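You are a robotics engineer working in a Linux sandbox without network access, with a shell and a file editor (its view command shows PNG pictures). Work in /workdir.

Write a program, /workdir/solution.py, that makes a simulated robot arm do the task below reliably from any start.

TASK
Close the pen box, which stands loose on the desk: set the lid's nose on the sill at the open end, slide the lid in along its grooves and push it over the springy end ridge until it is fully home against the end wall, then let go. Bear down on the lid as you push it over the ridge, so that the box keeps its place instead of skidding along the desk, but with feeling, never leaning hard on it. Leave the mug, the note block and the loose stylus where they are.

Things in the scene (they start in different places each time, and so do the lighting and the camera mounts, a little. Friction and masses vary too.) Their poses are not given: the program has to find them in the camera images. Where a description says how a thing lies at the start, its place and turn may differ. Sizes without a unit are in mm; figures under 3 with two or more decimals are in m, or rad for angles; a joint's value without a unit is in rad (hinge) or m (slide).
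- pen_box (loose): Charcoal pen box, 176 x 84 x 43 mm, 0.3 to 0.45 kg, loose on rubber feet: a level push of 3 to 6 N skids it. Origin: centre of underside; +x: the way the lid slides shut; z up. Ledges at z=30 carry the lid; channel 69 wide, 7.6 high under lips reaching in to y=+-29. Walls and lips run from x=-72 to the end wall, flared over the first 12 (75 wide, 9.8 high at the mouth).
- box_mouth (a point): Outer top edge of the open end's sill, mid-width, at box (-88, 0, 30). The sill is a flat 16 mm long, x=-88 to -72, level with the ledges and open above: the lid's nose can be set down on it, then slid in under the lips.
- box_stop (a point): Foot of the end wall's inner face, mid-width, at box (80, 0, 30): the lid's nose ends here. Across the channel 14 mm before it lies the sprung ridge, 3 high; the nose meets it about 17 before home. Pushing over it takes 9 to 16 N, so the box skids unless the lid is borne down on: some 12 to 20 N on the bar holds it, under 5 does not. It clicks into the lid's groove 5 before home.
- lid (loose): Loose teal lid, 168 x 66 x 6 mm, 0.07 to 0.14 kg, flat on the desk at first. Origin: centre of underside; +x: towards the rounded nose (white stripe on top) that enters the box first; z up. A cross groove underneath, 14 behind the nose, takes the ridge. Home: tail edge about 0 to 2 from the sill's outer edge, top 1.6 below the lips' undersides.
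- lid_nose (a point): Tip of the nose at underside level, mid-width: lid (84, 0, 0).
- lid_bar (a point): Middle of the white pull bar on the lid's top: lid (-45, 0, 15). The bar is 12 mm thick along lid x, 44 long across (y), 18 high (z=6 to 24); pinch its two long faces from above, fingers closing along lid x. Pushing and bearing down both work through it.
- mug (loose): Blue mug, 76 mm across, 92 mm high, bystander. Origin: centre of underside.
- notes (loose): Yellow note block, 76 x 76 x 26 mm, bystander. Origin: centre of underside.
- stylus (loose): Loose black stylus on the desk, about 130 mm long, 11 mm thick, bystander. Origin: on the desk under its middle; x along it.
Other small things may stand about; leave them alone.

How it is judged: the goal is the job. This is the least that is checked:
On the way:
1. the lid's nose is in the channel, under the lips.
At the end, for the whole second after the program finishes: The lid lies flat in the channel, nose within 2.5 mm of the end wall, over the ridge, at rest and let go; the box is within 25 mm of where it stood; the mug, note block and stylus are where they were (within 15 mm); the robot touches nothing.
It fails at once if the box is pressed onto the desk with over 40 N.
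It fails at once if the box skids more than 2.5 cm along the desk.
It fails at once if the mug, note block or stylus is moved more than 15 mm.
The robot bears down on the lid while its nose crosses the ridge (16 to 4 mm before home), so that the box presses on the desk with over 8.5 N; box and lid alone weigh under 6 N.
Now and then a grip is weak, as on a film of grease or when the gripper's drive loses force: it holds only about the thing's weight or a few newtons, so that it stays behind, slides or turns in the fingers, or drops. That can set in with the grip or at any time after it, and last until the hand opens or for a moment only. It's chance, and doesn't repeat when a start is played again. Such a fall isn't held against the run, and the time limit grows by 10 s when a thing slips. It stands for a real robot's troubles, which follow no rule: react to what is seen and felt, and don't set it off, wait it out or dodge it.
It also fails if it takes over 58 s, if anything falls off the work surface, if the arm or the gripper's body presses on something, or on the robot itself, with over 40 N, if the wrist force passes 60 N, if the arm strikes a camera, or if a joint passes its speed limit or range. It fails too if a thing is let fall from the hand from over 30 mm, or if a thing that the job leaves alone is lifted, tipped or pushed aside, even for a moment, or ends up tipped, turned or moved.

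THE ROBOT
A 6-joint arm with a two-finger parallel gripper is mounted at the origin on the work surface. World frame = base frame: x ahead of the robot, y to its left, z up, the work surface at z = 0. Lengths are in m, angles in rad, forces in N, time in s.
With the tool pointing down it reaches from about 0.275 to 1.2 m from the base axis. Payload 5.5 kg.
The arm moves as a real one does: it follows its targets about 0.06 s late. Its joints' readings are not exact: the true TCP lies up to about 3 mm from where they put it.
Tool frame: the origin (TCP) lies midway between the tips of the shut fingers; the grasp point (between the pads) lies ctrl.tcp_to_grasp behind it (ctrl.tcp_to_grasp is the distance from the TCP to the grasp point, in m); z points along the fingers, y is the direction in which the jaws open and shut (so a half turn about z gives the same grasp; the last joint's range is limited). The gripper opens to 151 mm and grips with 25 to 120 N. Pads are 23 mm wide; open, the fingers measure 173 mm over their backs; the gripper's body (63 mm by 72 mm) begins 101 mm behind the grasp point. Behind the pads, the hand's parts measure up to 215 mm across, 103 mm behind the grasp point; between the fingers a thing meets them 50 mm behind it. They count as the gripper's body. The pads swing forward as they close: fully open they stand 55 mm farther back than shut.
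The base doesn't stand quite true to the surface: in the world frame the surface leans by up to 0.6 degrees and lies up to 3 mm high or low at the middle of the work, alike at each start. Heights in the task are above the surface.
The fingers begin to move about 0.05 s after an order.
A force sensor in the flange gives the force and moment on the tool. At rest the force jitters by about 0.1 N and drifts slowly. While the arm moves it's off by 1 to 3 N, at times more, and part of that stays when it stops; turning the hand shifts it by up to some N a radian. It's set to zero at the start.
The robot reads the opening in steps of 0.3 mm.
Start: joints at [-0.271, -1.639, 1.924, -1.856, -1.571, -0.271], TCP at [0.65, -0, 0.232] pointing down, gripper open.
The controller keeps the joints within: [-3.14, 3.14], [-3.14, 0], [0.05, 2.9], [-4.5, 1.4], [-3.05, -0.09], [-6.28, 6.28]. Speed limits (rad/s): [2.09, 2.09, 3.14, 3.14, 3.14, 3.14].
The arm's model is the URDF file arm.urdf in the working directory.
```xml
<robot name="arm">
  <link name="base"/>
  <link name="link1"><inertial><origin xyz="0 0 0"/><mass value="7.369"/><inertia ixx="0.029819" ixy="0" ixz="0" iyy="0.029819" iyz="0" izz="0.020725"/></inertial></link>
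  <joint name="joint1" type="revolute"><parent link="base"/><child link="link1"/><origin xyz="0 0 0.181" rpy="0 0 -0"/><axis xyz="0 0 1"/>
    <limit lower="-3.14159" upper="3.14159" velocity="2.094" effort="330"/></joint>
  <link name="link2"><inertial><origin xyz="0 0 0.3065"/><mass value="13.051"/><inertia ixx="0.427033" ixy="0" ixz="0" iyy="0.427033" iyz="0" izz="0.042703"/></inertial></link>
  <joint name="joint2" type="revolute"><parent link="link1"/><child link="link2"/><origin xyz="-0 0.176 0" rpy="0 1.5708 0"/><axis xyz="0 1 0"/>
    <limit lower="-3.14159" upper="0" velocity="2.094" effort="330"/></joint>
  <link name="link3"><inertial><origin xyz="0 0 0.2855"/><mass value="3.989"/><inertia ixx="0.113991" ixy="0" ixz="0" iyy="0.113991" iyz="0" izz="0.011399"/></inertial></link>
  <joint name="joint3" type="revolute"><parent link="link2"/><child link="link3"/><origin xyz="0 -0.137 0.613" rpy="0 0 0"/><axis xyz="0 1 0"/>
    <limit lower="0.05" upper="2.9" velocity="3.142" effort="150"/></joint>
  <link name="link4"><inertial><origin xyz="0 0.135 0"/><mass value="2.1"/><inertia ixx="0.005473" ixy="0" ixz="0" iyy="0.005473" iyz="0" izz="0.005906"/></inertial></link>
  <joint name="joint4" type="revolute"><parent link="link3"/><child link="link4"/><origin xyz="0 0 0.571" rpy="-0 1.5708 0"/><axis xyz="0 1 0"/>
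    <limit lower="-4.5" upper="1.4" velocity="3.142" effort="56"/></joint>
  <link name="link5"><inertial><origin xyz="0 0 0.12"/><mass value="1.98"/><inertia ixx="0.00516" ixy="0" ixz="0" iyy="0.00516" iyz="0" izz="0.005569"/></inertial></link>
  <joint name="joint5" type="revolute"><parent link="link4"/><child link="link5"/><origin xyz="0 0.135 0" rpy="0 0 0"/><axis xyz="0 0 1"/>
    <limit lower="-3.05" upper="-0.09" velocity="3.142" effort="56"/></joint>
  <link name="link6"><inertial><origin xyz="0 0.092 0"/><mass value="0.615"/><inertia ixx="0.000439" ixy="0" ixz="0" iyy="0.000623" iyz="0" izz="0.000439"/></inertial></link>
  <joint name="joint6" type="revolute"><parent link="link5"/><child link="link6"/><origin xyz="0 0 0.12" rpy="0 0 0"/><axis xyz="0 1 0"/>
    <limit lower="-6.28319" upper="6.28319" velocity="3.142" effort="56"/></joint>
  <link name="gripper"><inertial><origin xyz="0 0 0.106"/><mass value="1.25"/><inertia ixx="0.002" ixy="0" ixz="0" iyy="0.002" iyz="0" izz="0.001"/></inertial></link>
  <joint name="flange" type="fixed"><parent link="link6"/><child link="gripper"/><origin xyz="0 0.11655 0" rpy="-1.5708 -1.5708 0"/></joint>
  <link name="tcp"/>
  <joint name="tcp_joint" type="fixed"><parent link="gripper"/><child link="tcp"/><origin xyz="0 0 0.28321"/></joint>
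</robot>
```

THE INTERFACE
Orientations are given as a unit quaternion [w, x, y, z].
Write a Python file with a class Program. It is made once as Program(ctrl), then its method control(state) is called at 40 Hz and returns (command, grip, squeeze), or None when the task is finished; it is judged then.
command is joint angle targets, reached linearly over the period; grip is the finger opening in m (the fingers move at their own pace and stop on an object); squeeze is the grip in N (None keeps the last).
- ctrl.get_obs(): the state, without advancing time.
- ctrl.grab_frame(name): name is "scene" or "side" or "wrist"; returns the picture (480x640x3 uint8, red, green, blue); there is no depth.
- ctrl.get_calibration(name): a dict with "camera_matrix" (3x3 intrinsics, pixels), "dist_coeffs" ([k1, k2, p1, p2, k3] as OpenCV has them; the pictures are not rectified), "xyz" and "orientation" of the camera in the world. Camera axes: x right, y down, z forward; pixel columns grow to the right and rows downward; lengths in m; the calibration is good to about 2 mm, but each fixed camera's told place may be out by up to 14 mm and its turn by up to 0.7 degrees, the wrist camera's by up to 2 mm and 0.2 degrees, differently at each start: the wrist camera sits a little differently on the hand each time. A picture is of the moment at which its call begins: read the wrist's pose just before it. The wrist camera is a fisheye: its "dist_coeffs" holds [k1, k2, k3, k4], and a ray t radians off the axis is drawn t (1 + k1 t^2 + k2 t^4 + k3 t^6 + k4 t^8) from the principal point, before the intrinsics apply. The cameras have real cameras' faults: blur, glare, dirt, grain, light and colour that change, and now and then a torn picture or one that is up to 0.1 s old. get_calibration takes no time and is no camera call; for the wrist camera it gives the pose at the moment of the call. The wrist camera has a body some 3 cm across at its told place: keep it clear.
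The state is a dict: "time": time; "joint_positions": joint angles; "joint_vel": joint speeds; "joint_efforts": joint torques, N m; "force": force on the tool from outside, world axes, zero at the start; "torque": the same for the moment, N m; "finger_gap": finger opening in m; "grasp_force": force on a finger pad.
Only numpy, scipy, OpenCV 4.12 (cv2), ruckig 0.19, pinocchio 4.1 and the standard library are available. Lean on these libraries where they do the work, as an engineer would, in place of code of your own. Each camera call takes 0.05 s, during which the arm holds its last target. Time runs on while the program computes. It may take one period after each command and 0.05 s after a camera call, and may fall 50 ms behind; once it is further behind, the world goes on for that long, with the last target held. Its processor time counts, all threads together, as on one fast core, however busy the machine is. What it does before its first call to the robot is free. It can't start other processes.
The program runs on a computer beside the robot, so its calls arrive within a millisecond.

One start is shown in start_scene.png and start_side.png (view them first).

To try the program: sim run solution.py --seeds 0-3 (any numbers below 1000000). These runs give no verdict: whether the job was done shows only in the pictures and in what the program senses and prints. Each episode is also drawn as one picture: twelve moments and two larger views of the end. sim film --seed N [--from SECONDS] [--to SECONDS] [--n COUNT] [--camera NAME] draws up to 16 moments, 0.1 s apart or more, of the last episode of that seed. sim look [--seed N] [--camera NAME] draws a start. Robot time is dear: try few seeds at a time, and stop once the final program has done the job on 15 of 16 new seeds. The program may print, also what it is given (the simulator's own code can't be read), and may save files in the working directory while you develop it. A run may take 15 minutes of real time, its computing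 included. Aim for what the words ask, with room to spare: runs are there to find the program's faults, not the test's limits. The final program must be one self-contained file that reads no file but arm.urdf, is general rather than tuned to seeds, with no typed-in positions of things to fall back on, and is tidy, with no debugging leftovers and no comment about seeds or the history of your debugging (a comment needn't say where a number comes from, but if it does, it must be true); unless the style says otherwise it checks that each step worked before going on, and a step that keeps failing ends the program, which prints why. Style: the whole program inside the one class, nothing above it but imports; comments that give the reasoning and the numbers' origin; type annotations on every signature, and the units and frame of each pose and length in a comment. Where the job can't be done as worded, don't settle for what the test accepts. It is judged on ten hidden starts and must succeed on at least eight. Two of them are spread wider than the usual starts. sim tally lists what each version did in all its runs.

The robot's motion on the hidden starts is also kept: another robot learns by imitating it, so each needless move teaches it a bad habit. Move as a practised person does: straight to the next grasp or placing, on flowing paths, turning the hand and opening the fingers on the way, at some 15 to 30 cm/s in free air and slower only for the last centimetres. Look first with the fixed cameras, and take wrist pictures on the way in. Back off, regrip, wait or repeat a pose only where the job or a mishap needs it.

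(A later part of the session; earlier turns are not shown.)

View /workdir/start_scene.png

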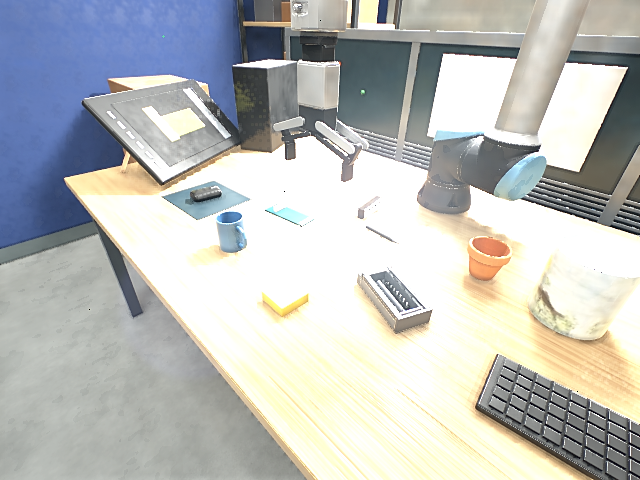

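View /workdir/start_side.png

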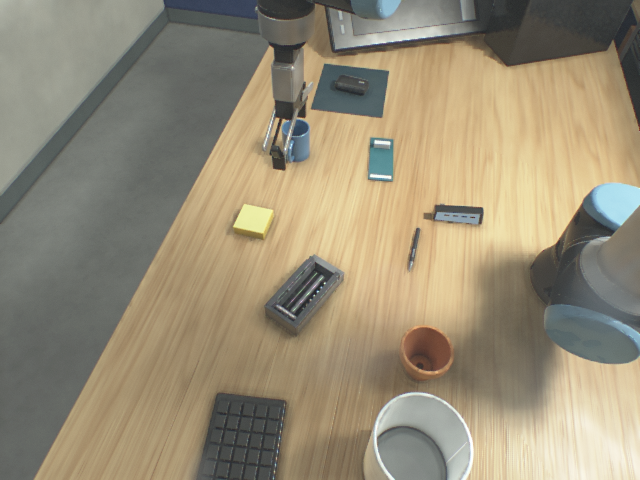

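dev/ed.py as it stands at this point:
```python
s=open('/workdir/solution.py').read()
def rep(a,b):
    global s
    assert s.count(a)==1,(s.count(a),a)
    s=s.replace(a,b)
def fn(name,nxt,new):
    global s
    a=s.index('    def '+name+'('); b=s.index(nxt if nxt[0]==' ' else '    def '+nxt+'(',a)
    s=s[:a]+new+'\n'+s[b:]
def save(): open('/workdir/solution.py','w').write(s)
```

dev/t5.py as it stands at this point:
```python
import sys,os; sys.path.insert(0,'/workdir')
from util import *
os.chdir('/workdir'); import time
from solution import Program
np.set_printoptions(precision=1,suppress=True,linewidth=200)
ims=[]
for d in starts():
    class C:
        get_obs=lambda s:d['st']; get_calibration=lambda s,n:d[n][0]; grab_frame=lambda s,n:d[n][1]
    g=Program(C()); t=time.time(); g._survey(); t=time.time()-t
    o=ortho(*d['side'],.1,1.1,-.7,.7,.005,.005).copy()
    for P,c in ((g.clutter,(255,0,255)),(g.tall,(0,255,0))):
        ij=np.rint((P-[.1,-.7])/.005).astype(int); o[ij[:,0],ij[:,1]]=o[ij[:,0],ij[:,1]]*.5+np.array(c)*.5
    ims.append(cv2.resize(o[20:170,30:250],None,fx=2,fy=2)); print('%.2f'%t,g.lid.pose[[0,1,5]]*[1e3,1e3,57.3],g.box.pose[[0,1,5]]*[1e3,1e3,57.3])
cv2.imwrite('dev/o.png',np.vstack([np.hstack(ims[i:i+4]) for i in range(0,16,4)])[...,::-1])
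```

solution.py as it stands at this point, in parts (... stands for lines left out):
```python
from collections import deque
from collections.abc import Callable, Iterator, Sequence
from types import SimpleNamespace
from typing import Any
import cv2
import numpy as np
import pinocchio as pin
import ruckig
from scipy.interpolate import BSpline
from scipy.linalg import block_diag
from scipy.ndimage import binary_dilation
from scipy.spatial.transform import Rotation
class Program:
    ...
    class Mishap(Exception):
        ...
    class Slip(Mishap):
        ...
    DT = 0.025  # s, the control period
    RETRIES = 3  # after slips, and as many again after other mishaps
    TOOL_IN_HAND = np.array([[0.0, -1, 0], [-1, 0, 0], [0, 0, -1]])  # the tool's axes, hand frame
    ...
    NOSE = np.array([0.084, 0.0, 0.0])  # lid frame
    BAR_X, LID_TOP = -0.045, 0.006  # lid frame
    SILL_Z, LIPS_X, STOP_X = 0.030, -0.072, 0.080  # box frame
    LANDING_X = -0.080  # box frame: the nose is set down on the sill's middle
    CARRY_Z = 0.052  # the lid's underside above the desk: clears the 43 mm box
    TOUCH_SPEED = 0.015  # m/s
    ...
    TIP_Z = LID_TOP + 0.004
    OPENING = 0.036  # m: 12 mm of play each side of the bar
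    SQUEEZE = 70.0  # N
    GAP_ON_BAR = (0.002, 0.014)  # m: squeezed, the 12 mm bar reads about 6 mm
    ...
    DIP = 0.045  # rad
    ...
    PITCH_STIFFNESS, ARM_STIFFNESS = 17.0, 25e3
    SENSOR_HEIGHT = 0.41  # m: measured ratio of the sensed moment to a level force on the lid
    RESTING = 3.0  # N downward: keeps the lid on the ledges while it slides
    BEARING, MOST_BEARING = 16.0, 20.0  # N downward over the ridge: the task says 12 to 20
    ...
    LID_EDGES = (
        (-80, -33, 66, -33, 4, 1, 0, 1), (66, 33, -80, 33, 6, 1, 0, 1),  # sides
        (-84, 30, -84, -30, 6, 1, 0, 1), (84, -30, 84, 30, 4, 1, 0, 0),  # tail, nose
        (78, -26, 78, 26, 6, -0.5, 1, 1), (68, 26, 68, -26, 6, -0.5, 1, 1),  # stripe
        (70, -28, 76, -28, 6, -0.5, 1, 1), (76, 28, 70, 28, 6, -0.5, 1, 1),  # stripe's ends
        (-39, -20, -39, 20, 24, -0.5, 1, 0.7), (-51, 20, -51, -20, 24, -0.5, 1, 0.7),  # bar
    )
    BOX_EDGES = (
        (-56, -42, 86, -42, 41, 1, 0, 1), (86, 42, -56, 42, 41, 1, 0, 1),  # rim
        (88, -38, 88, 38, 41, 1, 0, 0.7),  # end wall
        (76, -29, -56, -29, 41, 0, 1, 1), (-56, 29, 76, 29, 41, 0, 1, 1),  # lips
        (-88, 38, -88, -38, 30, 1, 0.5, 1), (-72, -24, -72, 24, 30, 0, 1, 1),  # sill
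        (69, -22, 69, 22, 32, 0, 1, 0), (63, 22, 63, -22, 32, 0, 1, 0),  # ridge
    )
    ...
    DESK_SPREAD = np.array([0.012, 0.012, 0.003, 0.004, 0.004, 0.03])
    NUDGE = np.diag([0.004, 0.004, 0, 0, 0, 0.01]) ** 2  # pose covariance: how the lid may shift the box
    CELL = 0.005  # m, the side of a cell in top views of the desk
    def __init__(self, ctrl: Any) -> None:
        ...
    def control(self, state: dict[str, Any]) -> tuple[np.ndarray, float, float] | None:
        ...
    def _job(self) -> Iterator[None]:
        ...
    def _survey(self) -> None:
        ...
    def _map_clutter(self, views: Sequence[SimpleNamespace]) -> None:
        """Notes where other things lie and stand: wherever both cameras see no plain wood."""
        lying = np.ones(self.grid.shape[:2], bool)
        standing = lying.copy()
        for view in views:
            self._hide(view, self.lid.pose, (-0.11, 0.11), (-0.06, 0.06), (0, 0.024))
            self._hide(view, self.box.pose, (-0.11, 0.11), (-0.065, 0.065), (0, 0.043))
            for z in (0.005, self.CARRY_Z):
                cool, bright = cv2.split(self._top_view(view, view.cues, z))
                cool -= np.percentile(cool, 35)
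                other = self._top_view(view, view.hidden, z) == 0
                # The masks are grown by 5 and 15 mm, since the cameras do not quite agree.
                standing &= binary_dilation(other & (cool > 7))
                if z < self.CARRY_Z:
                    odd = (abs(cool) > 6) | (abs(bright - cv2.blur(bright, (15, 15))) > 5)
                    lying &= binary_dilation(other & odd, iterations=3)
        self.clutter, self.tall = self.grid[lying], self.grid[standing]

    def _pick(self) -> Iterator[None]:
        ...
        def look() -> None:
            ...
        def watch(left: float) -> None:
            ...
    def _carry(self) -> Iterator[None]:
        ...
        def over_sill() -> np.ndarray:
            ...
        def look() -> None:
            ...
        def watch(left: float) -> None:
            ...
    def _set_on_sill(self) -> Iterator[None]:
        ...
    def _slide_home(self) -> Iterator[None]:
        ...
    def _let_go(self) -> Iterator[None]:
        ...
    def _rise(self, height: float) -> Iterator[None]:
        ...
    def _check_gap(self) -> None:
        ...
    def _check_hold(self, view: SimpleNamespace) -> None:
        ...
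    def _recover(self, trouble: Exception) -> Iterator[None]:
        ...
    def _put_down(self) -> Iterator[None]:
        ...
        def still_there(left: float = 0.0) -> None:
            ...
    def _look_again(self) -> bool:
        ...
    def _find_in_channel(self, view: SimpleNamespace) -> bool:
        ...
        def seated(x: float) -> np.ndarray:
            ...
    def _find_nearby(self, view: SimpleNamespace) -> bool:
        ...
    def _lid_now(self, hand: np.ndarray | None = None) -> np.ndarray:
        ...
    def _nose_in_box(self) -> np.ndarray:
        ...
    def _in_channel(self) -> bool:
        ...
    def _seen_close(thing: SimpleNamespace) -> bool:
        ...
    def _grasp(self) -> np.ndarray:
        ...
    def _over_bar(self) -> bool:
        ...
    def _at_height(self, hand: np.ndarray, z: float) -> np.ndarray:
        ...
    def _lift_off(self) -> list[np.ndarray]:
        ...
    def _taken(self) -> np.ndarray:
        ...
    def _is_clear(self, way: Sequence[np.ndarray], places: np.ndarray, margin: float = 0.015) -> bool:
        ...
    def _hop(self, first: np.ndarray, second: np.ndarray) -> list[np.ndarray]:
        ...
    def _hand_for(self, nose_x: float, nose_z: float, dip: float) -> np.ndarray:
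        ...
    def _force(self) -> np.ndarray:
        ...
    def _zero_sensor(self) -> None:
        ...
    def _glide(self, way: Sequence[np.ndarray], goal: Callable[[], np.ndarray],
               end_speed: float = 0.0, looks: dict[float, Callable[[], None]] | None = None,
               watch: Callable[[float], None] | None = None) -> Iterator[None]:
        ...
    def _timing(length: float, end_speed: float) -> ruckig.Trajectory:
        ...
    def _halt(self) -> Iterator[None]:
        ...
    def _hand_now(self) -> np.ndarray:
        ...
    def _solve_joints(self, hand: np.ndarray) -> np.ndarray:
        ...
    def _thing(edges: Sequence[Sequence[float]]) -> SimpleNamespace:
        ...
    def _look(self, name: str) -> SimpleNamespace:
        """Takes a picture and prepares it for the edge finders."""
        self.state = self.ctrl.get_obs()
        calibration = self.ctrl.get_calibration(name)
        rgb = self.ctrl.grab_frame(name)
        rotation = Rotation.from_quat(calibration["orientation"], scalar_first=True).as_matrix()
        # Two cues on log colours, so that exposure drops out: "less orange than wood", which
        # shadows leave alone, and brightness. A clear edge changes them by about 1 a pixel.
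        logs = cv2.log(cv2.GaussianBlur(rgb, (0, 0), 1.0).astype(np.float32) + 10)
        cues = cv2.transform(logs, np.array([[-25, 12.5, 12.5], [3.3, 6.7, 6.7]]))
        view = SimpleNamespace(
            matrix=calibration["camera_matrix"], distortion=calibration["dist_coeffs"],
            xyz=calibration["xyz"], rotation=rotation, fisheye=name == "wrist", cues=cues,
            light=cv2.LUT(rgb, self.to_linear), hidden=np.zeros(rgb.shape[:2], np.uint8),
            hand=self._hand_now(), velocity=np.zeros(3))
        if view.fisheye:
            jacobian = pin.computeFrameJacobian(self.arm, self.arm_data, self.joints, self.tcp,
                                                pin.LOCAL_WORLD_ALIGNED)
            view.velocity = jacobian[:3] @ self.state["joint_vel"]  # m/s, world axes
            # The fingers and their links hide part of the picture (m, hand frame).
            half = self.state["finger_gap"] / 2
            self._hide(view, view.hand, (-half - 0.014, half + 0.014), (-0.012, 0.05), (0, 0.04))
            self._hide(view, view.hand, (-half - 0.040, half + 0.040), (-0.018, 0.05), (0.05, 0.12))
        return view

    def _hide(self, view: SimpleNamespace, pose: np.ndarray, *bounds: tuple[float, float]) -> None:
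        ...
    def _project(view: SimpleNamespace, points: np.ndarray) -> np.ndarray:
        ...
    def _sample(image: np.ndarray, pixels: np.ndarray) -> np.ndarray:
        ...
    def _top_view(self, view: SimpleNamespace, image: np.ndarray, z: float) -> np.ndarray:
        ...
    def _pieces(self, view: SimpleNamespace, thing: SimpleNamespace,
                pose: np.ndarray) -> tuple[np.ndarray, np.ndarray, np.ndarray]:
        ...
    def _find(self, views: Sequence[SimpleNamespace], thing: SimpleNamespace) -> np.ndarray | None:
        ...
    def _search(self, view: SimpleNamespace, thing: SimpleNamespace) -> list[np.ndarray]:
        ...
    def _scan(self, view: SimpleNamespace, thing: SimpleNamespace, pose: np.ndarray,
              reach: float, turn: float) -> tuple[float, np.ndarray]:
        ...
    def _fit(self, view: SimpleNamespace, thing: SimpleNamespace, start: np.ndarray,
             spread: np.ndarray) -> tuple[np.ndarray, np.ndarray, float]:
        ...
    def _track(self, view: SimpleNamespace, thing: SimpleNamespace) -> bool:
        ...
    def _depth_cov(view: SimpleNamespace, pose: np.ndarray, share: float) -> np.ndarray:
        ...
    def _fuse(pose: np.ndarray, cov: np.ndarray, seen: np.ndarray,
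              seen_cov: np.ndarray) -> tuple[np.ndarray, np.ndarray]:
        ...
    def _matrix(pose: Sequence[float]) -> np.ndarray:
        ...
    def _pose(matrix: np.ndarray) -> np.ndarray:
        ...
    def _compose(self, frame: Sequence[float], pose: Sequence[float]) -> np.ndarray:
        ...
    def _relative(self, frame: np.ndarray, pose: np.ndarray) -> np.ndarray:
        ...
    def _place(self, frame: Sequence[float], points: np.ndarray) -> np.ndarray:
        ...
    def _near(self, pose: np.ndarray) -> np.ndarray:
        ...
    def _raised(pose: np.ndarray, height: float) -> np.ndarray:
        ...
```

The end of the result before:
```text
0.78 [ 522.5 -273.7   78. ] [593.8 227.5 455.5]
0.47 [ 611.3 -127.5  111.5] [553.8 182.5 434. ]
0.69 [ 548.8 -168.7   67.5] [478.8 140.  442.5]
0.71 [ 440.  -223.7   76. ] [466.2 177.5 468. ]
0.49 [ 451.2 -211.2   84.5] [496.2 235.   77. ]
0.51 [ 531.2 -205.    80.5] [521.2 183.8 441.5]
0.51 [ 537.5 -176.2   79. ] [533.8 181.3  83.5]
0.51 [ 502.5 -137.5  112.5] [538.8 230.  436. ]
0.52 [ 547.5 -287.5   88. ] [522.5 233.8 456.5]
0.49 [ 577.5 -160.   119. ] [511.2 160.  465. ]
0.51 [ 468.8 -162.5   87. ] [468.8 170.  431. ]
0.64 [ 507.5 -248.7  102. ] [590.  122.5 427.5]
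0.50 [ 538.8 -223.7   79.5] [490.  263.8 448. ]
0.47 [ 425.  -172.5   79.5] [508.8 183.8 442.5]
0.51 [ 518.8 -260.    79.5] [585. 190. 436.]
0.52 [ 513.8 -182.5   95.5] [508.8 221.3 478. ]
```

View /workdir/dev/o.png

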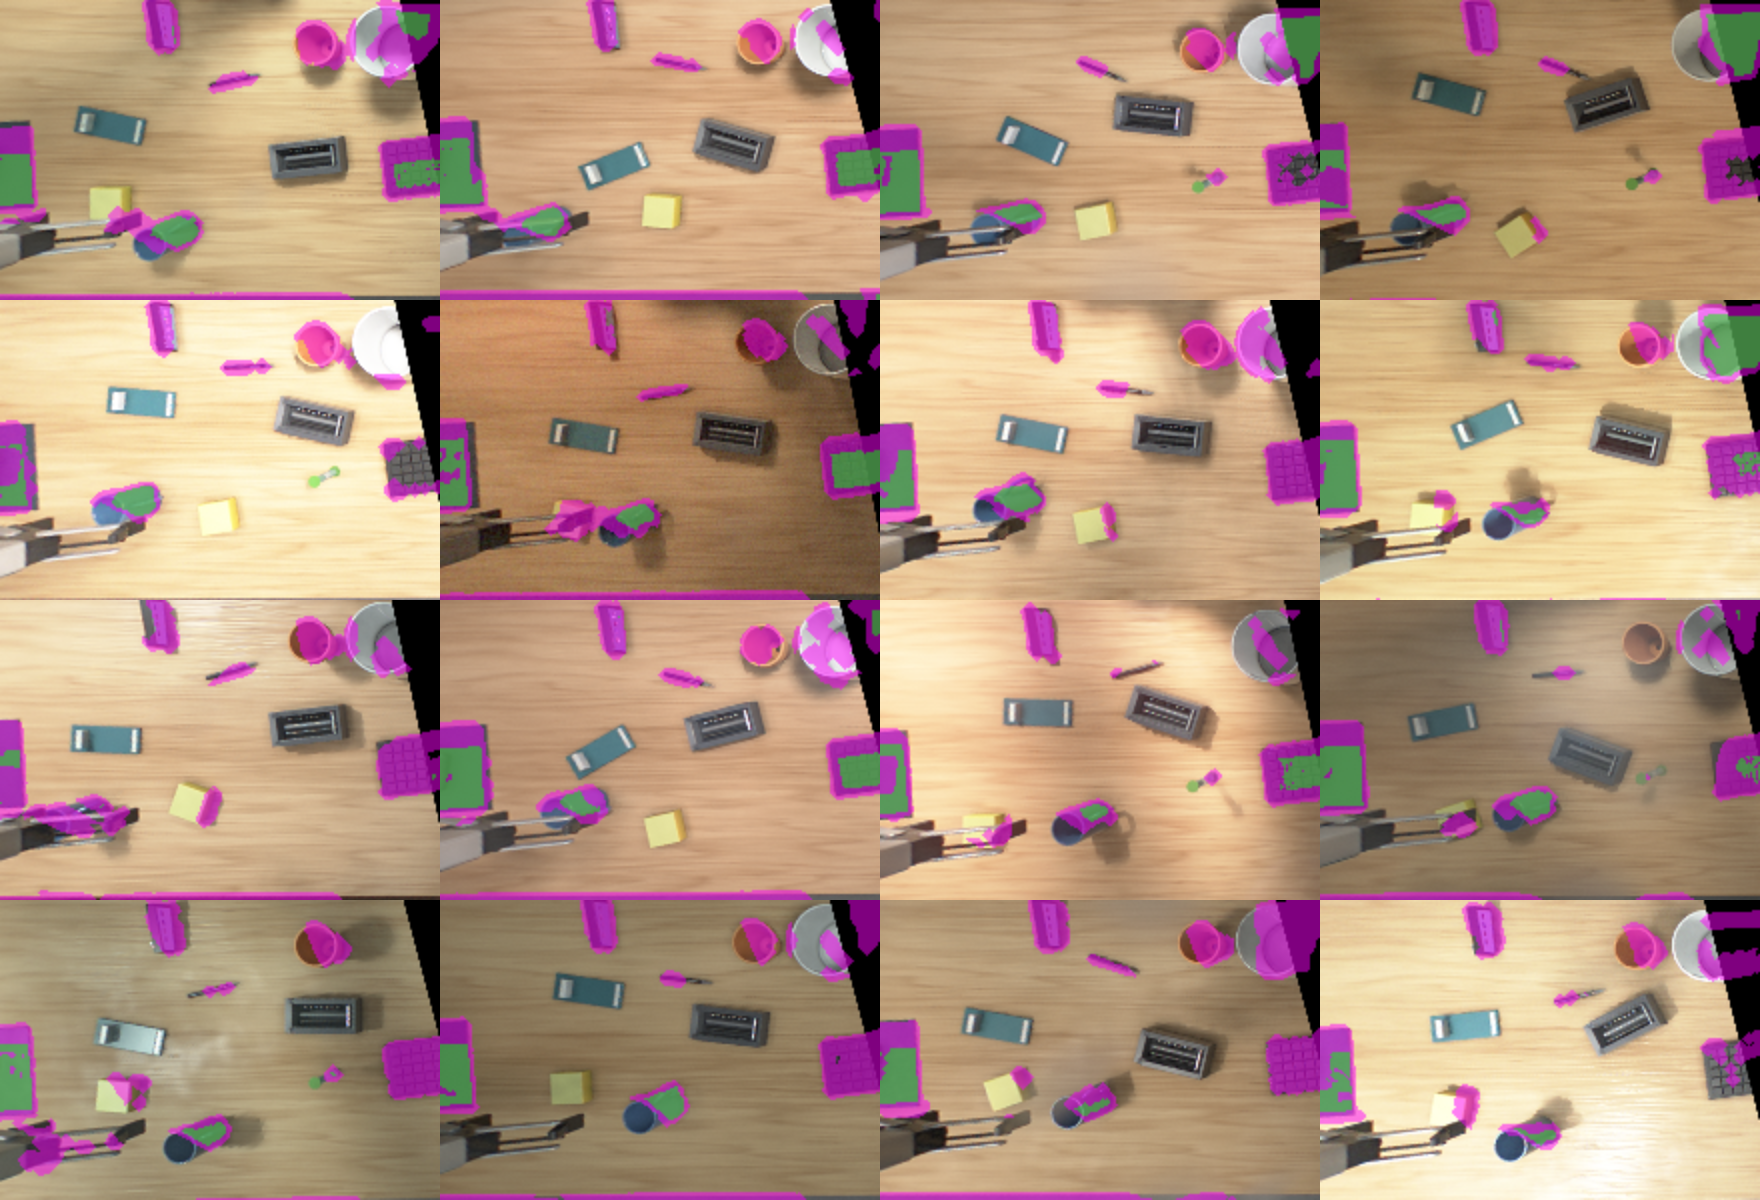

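```bash
cd /workdir/dev; python3 - <<'E'
from ed import *
rep('''                cool, bright = cv2.split(self._top_view(view, view.cues, z))
                cool -= np.percentile(cool, 35)
                other = self._top_view(view, view.hidden, z) == 0
                # The masks are grown by 5 and 15 mm, since the cameras do not quite agree.
                standing &= binary_dilation(other & (cool > 7))
                if z < self.CARRY_Z:
                    odd = (abs(cool) > 6) | (abs(bright - cv2.blur(bright, (15, 15))) > 5)
                    lying &= binary_dilation(other & odd, iterations=3)
''','''                top = self._top_view(view, view.rgb, z)
                ratio = np.log((top + 10.0) / (cv2.medianBlur(top, 51) + 10.0))  # to the wood round about
                other = self._top_view(view, view.hidden, z) == 0
                tint = ratio[..., 1:].max(2) - ratio[..., 0]  # shadows leave it at zero
                # The masks are grown by 10 and 20 mm, since the cameras do not quite agree.
                standing &= binary_dilation(other & (tint > 0.3), iterations=2)
                if z < self.CARRY_Z:
                    lying &= binary_dilation(other & ((tint > 0.14) | (ratio[..., 0] < -0.25)), iterations=4)
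''')
rep("fisheye=name == \"wrist\", cues=cues,\n            light=","fisheye=name == \"wrist\", rgb=rgb, cues=cues,\n            light=")
save()
E
python3 t5.py | cut -c1-5 | xargs
```

View /workdir/dev/o.png

```text
0.93 0.48 0.68 0.70 0.51 0.50 0.50 0.51 0.50 0.53 0.49 0.71 0.50 0.50 0.50 0.50
```

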